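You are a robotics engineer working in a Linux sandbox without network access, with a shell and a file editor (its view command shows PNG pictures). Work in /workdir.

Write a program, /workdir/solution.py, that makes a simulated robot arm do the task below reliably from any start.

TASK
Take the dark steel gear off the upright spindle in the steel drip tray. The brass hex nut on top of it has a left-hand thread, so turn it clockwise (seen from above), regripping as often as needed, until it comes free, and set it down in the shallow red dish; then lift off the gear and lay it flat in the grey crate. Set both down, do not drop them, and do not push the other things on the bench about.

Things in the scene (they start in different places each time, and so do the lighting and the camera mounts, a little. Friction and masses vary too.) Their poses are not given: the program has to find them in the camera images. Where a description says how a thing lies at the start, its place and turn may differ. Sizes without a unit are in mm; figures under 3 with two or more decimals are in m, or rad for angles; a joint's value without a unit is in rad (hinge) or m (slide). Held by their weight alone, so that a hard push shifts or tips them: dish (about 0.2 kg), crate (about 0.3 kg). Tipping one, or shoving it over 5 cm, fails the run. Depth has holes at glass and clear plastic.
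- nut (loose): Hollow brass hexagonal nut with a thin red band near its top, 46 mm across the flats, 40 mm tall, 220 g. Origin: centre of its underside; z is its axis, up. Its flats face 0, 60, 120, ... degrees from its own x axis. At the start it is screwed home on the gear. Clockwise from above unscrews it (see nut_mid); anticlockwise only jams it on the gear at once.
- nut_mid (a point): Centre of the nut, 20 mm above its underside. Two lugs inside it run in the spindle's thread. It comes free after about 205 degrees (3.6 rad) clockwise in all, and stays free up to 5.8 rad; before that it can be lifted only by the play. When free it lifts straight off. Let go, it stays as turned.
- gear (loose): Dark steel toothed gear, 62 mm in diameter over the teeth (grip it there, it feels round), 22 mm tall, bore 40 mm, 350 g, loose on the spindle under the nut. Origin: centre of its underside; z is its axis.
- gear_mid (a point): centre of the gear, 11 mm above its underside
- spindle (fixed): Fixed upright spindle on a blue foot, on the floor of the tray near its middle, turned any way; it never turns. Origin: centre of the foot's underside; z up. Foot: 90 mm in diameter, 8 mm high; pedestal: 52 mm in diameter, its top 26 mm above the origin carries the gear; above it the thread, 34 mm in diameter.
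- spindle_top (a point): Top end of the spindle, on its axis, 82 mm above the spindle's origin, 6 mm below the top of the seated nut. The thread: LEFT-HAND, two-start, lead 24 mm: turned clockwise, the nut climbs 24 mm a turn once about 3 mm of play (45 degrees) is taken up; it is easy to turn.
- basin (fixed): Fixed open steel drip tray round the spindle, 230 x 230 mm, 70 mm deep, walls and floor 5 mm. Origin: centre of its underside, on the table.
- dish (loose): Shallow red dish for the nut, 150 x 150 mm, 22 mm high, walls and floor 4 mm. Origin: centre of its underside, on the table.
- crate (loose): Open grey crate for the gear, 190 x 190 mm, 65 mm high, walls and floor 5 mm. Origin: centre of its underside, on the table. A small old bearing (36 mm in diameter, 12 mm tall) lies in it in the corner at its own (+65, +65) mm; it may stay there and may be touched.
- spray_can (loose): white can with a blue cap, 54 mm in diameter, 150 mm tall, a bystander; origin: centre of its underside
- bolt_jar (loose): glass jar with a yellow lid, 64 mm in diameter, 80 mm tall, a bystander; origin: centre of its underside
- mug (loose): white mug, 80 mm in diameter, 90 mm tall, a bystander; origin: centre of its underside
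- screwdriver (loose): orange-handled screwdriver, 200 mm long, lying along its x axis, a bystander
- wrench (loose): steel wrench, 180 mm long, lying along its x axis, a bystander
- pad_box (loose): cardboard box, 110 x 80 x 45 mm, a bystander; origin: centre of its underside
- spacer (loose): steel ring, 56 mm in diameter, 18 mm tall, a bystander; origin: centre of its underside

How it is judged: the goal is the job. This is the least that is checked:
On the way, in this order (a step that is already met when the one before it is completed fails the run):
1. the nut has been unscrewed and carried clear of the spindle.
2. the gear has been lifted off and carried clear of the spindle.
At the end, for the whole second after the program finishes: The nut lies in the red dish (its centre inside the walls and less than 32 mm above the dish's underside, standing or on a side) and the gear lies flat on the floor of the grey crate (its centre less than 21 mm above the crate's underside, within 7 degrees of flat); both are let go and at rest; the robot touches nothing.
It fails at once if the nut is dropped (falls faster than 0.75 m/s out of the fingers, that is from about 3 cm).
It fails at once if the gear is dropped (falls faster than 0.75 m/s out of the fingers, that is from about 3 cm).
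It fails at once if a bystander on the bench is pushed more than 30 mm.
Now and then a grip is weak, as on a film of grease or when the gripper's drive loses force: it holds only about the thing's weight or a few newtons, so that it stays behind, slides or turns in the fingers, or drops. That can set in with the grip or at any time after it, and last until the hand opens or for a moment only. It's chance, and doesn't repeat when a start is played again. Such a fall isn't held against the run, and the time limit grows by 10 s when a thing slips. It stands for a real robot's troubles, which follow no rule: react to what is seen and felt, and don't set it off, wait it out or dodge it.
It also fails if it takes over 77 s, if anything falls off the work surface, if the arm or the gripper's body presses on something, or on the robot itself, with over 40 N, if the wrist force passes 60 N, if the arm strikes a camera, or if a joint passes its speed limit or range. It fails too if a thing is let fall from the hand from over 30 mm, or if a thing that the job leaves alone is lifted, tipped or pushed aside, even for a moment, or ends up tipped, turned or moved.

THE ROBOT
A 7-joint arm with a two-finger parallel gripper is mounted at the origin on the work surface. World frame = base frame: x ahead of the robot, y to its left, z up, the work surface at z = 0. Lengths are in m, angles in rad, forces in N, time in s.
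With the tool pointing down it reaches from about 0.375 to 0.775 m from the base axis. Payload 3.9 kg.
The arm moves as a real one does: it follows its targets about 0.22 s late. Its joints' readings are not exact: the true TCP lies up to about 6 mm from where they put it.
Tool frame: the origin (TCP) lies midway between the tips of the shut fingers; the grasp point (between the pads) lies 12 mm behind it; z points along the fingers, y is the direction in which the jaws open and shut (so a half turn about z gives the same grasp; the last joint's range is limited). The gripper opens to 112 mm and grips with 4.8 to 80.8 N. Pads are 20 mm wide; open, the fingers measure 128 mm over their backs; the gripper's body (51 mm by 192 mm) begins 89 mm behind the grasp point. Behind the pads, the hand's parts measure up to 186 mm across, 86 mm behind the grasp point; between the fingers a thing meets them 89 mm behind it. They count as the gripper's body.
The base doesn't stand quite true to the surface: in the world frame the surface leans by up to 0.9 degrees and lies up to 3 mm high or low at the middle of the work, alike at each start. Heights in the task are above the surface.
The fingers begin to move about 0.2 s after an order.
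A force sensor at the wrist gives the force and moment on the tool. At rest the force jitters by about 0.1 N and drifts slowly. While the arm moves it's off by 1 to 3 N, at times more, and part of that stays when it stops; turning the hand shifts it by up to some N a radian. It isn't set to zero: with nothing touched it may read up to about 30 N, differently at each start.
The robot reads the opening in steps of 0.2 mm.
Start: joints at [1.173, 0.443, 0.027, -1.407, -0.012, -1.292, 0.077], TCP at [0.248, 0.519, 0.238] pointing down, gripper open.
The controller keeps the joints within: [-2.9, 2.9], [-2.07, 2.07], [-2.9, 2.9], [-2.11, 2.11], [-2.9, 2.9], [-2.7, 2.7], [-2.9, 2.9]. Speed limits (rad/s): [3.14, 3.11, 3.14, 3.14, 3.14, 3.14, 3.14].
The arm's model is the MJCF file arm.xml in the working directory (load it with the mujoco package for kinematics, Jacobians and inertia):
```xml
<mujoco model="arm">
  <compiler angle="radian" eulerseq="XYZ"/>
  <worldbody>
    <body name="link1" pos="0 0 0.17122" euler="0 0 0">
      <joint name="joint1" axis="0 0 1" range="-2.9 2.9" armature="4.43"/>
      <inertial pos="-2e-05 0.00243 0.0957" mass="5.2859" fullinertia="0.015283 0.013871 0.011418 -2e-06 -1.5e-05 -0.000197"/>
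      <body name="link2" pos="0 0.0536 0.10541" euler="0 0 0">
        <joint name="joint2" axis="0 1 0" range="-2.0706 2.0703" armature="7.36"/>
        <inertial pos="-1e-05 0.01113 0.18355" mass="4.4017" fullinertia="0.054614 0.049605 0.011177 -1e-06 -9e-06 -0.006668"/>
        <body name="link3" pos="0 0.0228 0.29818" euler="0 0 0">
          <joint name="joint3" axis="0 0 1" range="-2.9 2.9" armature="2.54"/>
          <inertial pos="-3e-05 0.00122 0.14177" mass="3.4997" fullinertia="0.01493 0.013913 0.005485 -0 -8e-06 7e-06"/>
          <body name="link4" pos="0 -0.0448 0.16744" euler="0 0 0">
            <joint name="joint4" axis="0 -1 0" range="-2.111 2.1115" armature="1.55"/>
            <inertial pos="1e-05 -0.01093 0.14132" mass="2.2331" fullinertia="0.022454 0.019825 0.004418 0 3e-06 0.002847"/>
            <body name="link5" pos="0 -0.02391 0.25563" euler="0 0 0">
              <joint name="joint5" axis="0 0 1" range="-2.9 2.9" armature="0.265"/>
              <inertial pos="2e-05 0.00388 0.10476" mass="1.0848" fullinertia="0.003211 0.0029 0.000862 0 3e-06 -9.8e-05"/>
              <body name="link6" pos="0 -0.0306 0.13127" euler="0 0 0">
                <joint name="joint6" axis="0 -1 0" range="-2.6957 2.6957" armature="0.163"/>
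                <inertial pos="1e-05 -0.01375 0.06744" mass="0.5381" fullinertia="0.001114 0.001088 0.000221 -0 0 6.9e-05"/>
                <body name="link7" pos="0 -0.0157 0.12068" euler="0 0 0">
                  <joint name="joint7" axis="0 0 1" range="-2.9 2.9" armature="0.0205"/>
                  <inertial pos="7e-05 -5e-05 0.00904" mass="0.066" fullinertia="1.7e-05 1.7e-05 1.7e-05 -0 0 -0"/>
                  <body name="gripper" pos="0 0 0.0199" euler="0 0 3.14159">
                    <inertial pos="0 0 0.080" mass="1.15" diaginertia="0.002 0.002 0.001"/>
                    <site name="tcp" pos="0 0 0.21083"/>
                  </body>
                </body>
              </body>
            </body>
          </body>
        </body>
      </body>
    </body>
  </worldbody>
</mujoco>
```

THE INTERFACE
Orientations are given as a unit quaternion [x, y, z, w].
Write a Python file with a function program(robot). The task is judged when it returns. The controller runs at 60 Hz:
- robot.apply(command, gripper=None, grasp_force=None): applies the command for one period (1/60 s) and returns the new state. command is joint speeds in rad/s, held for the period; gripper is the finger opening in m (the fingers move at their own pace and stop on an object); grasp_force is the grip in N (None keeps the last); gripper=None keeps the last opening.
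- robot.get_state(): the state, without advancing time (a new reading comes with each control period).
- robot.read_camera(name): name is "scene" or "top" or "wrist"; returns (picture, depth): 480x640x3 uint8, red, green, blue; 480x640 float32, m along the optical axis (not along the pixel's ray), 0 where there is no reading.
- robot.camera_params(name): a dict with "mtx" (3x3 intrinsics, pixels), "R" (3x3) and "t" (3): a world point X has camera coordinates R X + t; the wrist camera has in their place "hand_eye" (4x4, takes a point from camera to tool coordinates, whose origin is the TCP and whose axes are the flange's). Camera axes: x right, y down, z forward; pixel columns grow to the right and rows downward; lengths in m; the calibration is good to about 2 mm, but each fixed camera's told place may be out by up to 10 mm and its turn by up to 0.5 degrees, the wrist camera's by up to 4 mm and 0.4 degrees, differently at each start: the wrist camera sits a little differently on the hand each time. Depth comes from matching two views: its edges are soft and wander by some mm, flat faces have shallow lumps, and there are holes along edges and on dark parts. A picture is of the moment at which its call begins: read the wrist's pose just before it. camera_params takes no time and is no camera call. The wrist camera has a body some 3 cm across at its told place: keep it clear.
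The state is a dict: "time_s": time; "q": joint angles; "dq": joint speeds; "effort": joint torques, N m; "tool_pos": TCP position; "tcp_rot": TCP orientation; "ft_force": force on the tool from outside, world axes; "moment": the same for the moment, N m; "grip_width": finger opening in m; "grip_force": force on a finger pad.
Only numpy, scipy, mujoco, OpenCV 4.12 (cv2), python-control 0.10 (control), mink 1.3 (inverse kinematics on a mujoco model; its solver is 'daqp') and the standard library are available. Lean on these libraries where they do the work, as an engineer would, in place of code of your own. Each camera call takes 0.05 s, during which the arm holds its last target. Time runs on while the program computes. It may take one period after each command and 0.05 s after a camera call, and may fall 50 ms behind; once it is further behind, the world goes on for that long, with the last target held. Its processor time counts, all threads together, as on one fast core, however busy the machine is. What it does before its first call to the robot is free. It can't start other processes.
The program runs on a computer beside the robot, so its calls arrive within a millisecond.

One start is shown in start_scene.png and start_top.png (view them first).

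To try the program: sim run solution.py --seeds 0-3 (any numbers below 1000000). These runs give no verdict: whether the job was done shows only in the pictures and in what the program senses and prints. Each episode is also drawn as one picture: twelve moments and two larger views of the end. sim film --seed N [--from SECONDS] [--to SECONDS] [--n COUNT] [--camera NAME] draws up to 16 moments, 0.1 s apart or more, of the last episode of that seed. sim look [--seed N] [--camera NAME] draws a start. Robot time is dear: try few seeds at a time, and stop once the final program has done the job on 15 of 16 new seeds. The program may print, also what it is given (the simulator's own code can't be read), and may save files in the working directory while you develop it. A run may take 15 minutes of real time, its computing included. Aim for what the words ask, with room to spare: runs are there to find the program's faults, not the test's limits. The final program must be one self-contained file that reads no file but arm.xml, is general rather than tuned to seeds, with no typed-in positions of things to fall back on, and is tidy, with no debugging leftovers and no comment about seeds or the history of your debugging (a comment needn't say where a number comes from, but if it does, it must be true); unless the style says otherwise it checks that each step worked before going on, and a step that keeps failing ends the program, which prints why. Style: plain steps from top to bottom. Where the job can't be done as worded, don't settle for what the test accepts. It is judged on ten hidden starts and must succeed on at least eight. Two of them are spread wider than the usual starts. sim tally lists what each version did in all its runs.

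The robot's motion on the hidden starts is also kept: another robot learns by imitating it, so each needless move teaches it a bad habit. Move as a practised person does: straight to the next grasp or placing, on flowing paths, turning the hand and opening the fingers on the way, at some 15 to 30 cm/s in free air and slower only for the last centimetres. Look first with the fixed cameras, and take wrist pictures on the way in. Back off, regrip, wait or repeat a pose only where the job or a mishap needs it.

View /workdir/start_scene.png

View /workdir/start_top.png

```bash
cd /workdir; ls -la; sim --help; sim run --help; sim look --help; nproc; python -V
```

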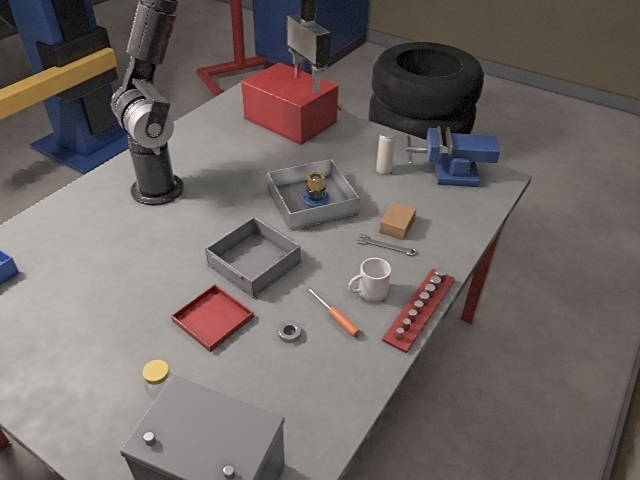

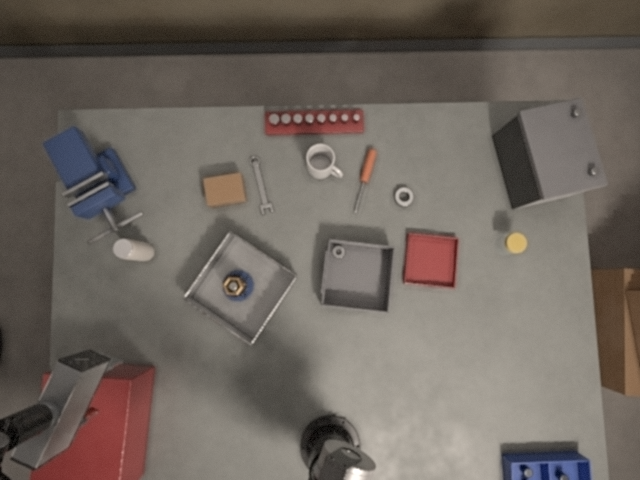

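```text
total 768
drwxr-xr-x  3 agent agent   4096 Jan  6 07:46 .
drwxr-xr-x 23 root  root    4096 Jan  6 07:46 ..
-rw-r--r--  1 agent agent   2406 Jan  1  1970 arm.xml
drwxr-xr-x  2 agent agent   4096 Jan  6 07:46 pics
-rw-r--r--  1 agent agent 402640 Jan  1  1970 start_scene.png
-rw-r--r--  1 agent agent 362788 Jan  1  1970 start_top.png
usage: sim [-h] {run,look,film,tally} ...

positional arguments:
  {run,look,film,tally}

options:
  -h, --help            show this help message and exit
usage: sim run [-h] [--seeds SEEDS] [--film] program

positional arguments:
  program

options:
  -h, --help     show this help message and exit
  --seeds SEEDS
  --film
usage: sim look [-h] [--seed SEED] [--camera CAMERA]

options:
  -h, --help       show this help message and exit
  --seed SEED
  --camera CAMERA
4
Python 3.13.15
```

```bash
cd /workdir; for s in 1 2 3 4 5 6; do sim look --seed $s --camera top; done; ls pics; sim tally
cat > grab.py <<'E'
import numpy as np, pickle, time
def program(robot):
    d={'s':robot.get_state()}
    for n in ['top','scene','wrist']:
        d[n]=robot.read_camera(n); d[n+'_p']=robot.camera_params(n)
    print(d['s']); print(d['top_p'],d['scene_p'],d['wrist_p'])
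    pickle.dump(d,open('data/g_%d.pkl'%int(time.time()*1000),'wb'))
E
mkdir -p data; sim run grab.py --seeds 0-1; ls data pics
```

```text
picture: /workdir/pics/look_1.png
picture: /workdir/pics/look_2.png
picture: /workdir/pics/look_3.png
picture: /workdir/pics/look_4.png
picture: /workdir/pics/look_5.png
picture: /workdir/pics/look_6.png
look_1.png
look_2.png
look_3.png
look_4.png
look_5.png
look_6.png
no runs yet
seed 0: ran (1.45 s)
  peaks (forces smoothed over 0.04 s; joint_speed as a share of its limit): {'wrist_N': 0.16, 'joint_speed': 0.0}
  printed:
    {'time_s': 0.0, 'q': array([ 1.1729002 ,  0.44352237,  0.02749033, -1.40801809, -0.01209977,
           -1.2916048 ,  0.07700531]), 'dq': array([-8.57339281e-04, -5.36352488e-04, -5.76566107e-04,  9.24478191e-04,
            5.25281084e-05, -2.85674244e-04,  5.98515255e-04]), 'effort': array([-1.30066074e-01, -4.10066040e+01, -1.49751919e+00,  1.78009191e+01,
           -7.26247241e-01, -9.81847967e-03,  3.60042106e-02]), 'tool_pos': array([0.24823162, 0.51825525, 0.23783459]), 'tcp_rot': array([ 8.46170216e-01,  5.32912261e-01, -6.06666205e-04,  3.45548984e-04]), 'ft_force': array([  6.18443626,  12.07694188, -20.24102628]), 'moment': array([ 0.28833475, -0.3619593 , -0.12914587]), 'grip_force': 0.0, 'grip_width': 0.11205}
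    {'mtx': array([[410.42390411,   0.        , 320.46666513],
           [  0.        , 410.42390411, 238.41716321],
           [  0.        ,   0.        ,   1.        ]]), 'R': array([[-0.01017317, -0.99993158,  0.00577414],
           [-0.99542722,  0.00957852, -0.09504158],
           [ 0.09497977, -0.00671461, -0.99545656]]), 't': array([0.01731531, 0.61101885, 1.16539485])} {'mtx': array([[558.80417781,   0.        , 315.18639926],
           [  0.        , 558.80417781, 234.57962455],
           [  0.        ,   0.        ,   1.        ]]), 'R': array([[ 0.83804115,  0.54558909, -0.00442556],
           [ 0.36255938, -0.56292681, -0.74274094],
           [-0.40772262,  0.62084294, -0.66956427]]), 't': array([-0.51039643, -0.13591032,  1.86616792])} {'mtx': array([[493.51063949,   0.        , 320.18594869],
           [  0.        , 493.51063949, 244.76180131],
           [  0.        ,   0.        ,   1.        ]]), 'hand_eye': array([[ 1.96621458e-04, -9.63684302e-01, -2.67044055e-01,
             8.23956639e-02],
           [ 9.99999777e-01,  3.59879440e-04, -5.62411894e-04,
             1.18842716e-02],
           [ 6.38091178e-04, -2.67043885e-01,  9.63684158e-01,
            -1.90668410e-01],
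           [ 0.00000000e+00,  0.00000000e+00,  0.00000000e+00,
             1.00000000e+00]])}
seed 1: ran (1.45 s)
  peaks (forces smoothed over 0.04 s; joint_speed as a share of its limit): {'wrist_N': 0.16, 'joint_speed': 0.0}
  printed:
    {'time_s': 0.0, 'q': array([ 1.17290369,  0.44352556,  0.02748547, -1.40802156, -0.01209879,
           -1.29159557,  0.07699841]), 'dq': array([-0.00071703, -0.00018003,  0.00125399,  0.00175452,  0.00017297,
           -0.00101397,  0.0008734 ]), 'effort': array([-1.24815786e-01, -4.09675369e+01, -1.47873820e+00,  1.78474242e+01,
           -6.91446740e-01,  5.18603436e-03,  3.53925244e-02]), 'tool_pos': array([0.24823225, 0.51825623, 0.23783163]), 'tcp_rot': array([ 8.46168683e-01,  5.32914698e-01, -6.05353776e-04,  3.45217385e-04]), 'ft_force': array([  1.85107468, -11.37750903,  -5.21575855]), 'moment': array([-0.12224382,  0.04271968, -0.14747136]), 'grip_force': 0.0, 'grip_width': 0.11205}
    {'mtx': array([[410.42390411,   0.        , 320.46666513],
           [  0.        , 410.42390411, 238.41716321],
           [  0.        ,   0.        ,   1.        ]]), 'R': array([[-2.02899852e-02, -9.99794095e-01, -2.90064579e-04],
           [-9.94390035e-01,  2.02104370e-02, -1.03826766e-01],
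           [ 1.03811249e-01, -1.81820621e-03, -9.94595354e-01]]), 't': array([0.04110399, 0.59954379, 1.18076615])} {'mtx': array([[558.80417781,   0.        , 315.18639926],
           [  0.        , 558.80417781, 234.57962455],
           [  0.        ,   0.        ,   1.        ]]), 'R': array([[ 0.84015407,  0.54234405,  0.00201948],
           [ 0.35499503, -0.54710591, -0.75805914],
           [-0.41002399,  0.63760337, -0.6521827 ]]), 't': array([-0.51514949, -0.13870823,  1.85507797])} {'mtx': array([[493.51063949,   0.        , 320.18594869],
           [  0.        , 493.51063949, 244.76180131],
           [  0.        ,   0.        ,   1.        ]]), 'hand_eye': array([[ 1.96621458e-04, -9.63684302e-01, -2.67044055e-01,
             8.23956456e-02],
           [ 9.99999777e-01,  3.59879440e-04, -5.62411894e-04,
             1.18835661e-02],
           [ 6.38091178e-04, -2.67043885e-01,  9.63684158e-01,
            -1.90663860e-01],
           [ 0.00000000e+00,  0.00000000e+00,  0.00000000e+00,
             1.00000000e+00]])}
2 run
data:
g_1799221645380.pkl
g_1799221645995.pkl

pics:
look_1.png
look_2.png
look_3.png
look_4.png
look_5.png
look_6.png
```

```bash
cd /workdir; cat > m.py <<'E'
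import cv2,numpy as np,pickle,glob
ims=[cv2.resize(cv2.imread(f'pics/look_{i}.png'),(640,480)) for i in range(1,7)]
cv2.imwrite('pics/m.png',np.vstack([np.hstack(ims[:3]),np.hstack(ims[3:])]))
d=pickle.load(open(sorted(glob.glob('data/g_*'))[0],'rb'))
def cloud(dep,p):
    v,u=np.mgrid[:480,:640];K=p['mtx']
    c=np.dstack([(u-K[0,2])/K[0,0]*dep,(v-K[1,2])/K[1,1]*dep,dep])
    return (c-p['t'])@p['R']
o=[]
for n in ['top','scene']:
    P=cloud(d[n][1],d[n+'_p']); h=np.clip((P[...,2]+.02)/.14*255,0,255).astype(np.uint8)
    c=cv2.applyColorMap(h,cv2.COLORMAP_TURBO); c[d[n][1]==0]=0
    o.append(np.hstack([d[n][0][...,::-1],c]))
w=d['wrist'];c=cv2.applyColorMap(np.clip(w[1]/.6*255,0,255).astype(np.uint8),cv2.COLORMAP_TURBO);c[w[1]==0]=0
o.append(np.hstack([w[0][...,::-1],c]))
cv2.imwrite('pics/d.png',np.vstack(o))
E
python m.py
```

View /workdir/pics/m.png

View /workdir/pics/d.png

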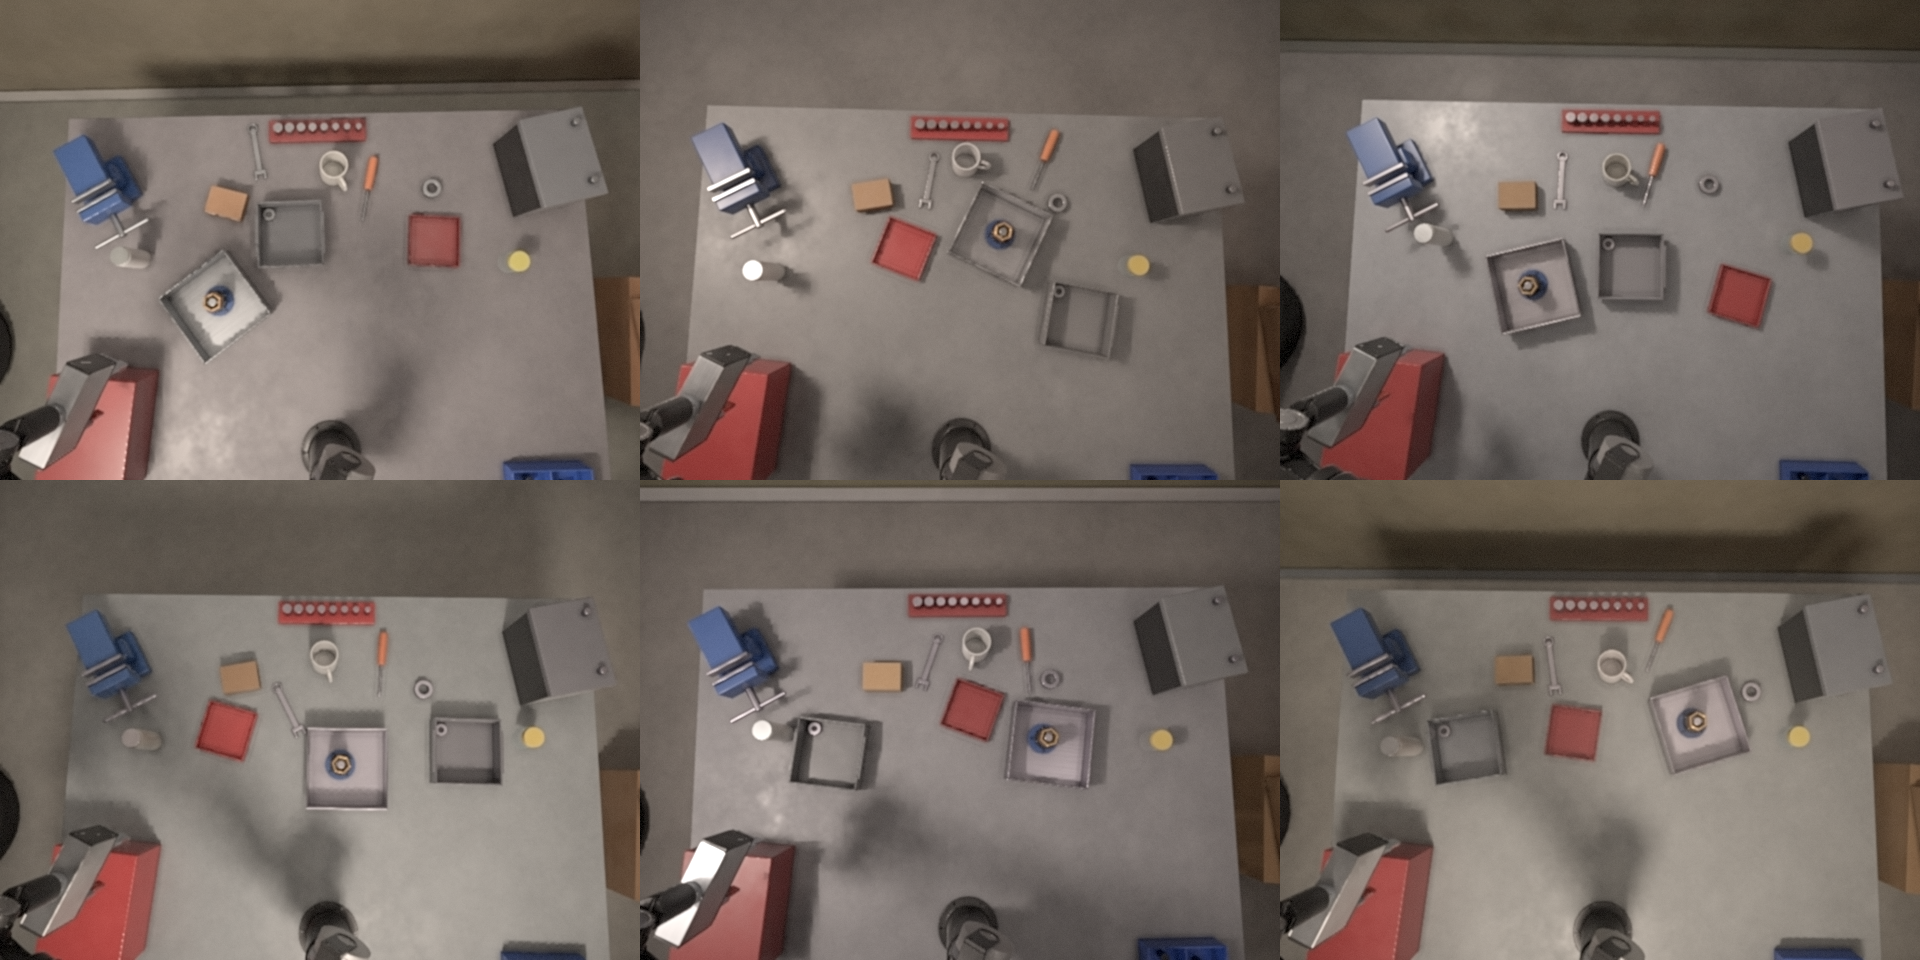

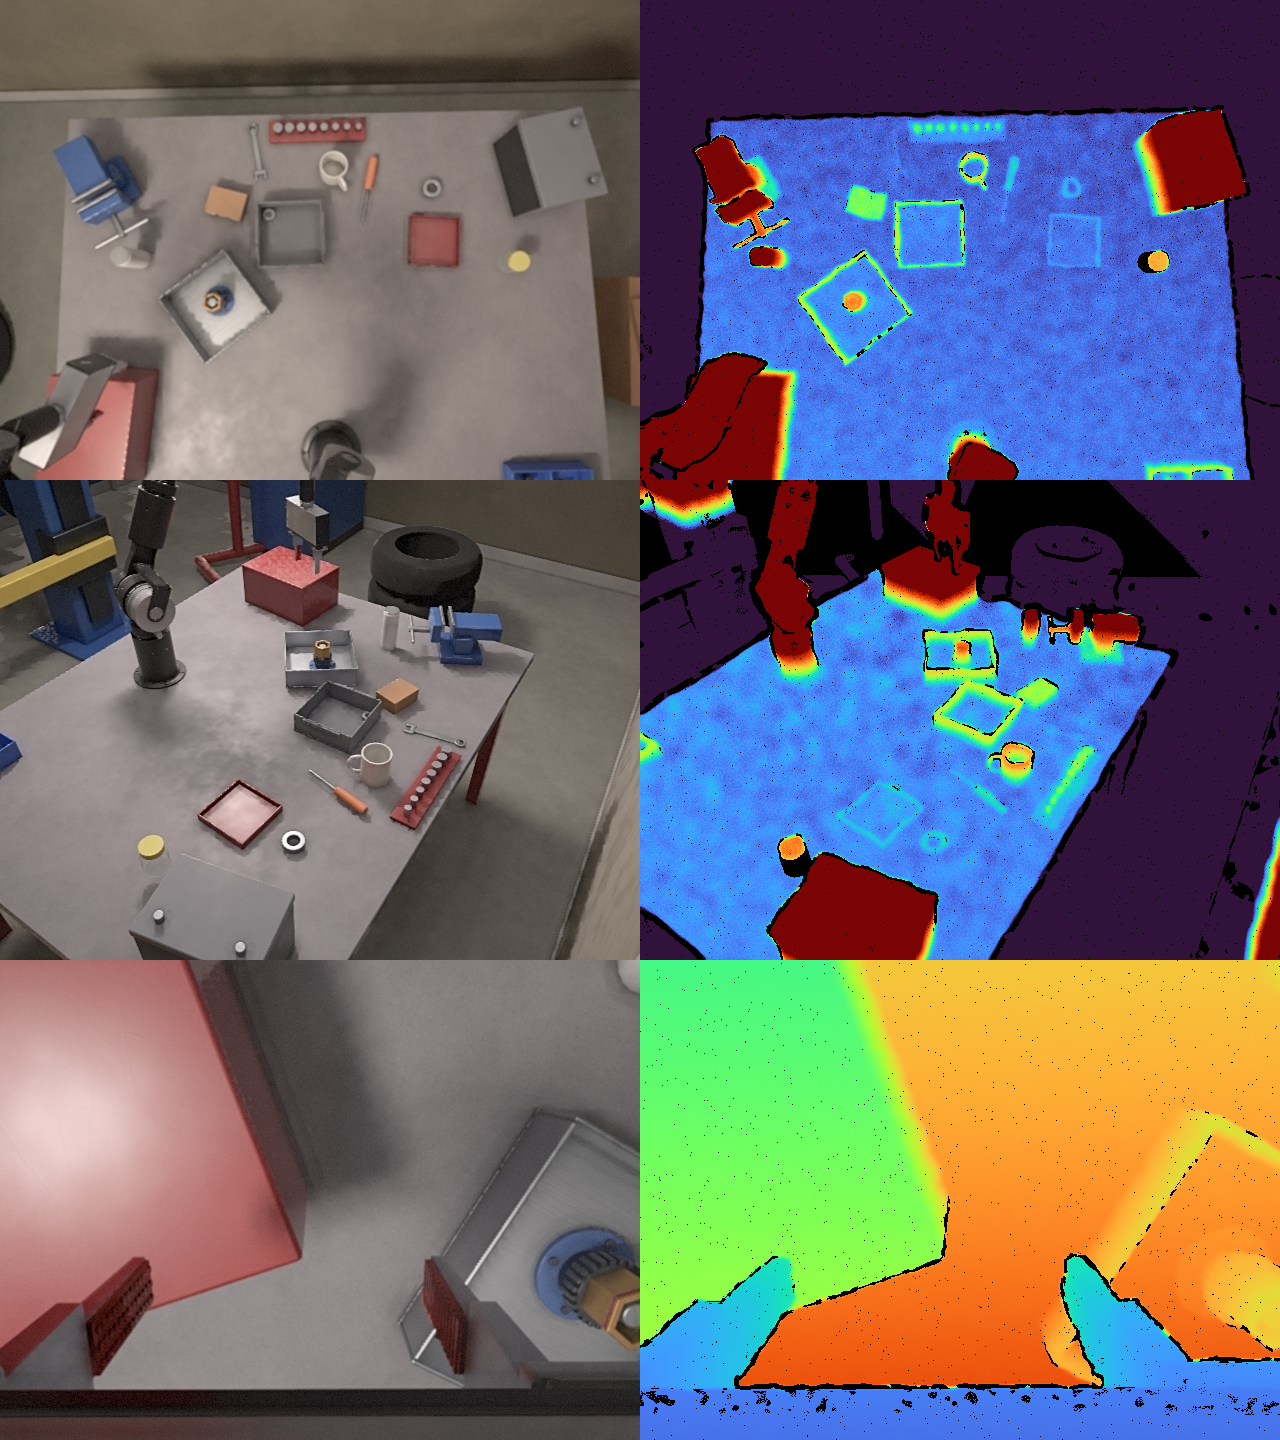

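```bash
cd /workdir; cat > p1.py <<'E'
import cv2,numpy as np,pickle,glob
o=[];o2=[]
for f in sorted(glob.glob('data/g_*')):
    d=pickle.load(open(f,'rb'))
    for n in ['top','scene']:
        rgb,dep=d[n];p=d[n+'_p']
        v,u=np.mgrid[:480,:640];K=p['mtx']
        P=(np.dstack([(u-K[0,2])/K[0,0]*dep,(v-K[1,2])/K[1,1]*dep,dep])-p['t'])@p['R']
        m=(dep>0)&(P[...,0]>.2)&(P[...,0]<.85)&(abs(P[...,1])<.6)&(abs(P[...,2])<.03)
        Q=P[m];k=np.ones(len(Q),bool)
        for t in [.012,.007,.005,.005]:
            A=np.c_[Q[:,:2]-[.55,0],np.ones(len(Q))];c=np.linalg.lstsq(A[k],Q[k,2],rcond=None)[0];r=Q[:,2]-A@c;k=abs(r)<t
        print(n,np.degrees(c[:2]),c[2],r[k].std())
        if n=='top':
            h=P[...,2]-((P[...,0]-.55)*c[0]+P[...,1]*c[1]+c[2])
            cm=cv2.applyColorMap(np.clip((h+.01)/.12*255,0,255).astype(np.uint8),cv2.COLORMAP_TURBO);cm[dep==0]=0
            o.append(cv2.resize(np.vstack([rgb[170:370,140:480,::-1],cm[170:370,140:480]]),None,fx=2.5,fy=2.5,interpolation=0))
    o2.append(d['wrist'][0][250:450,:,::-1])
cv2.imwrite('pics/d.png',np.hstack(o))
cv2.imwrite('pics/e.png',cv2.resize(np.vstack(o2),None,fx=2.5,fy=2.5))
E
python p1.py
```

View /workdir/pics/d.png

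View /workdir/pics/e.png

```text
top [-0.37424313  0.1929698 ] -0.0018216849500031897 0.002447417369569896
scene [-0.06507131 -0.01503917] 0.004790991792877227 0.0025628565482325267
top [-0.33360621 -0.12055292] 0.013933722836456228 0.002420251412806575
scene [-0.5748313   0.17704816] 0.02105408109057584 0.002553502116886142
```

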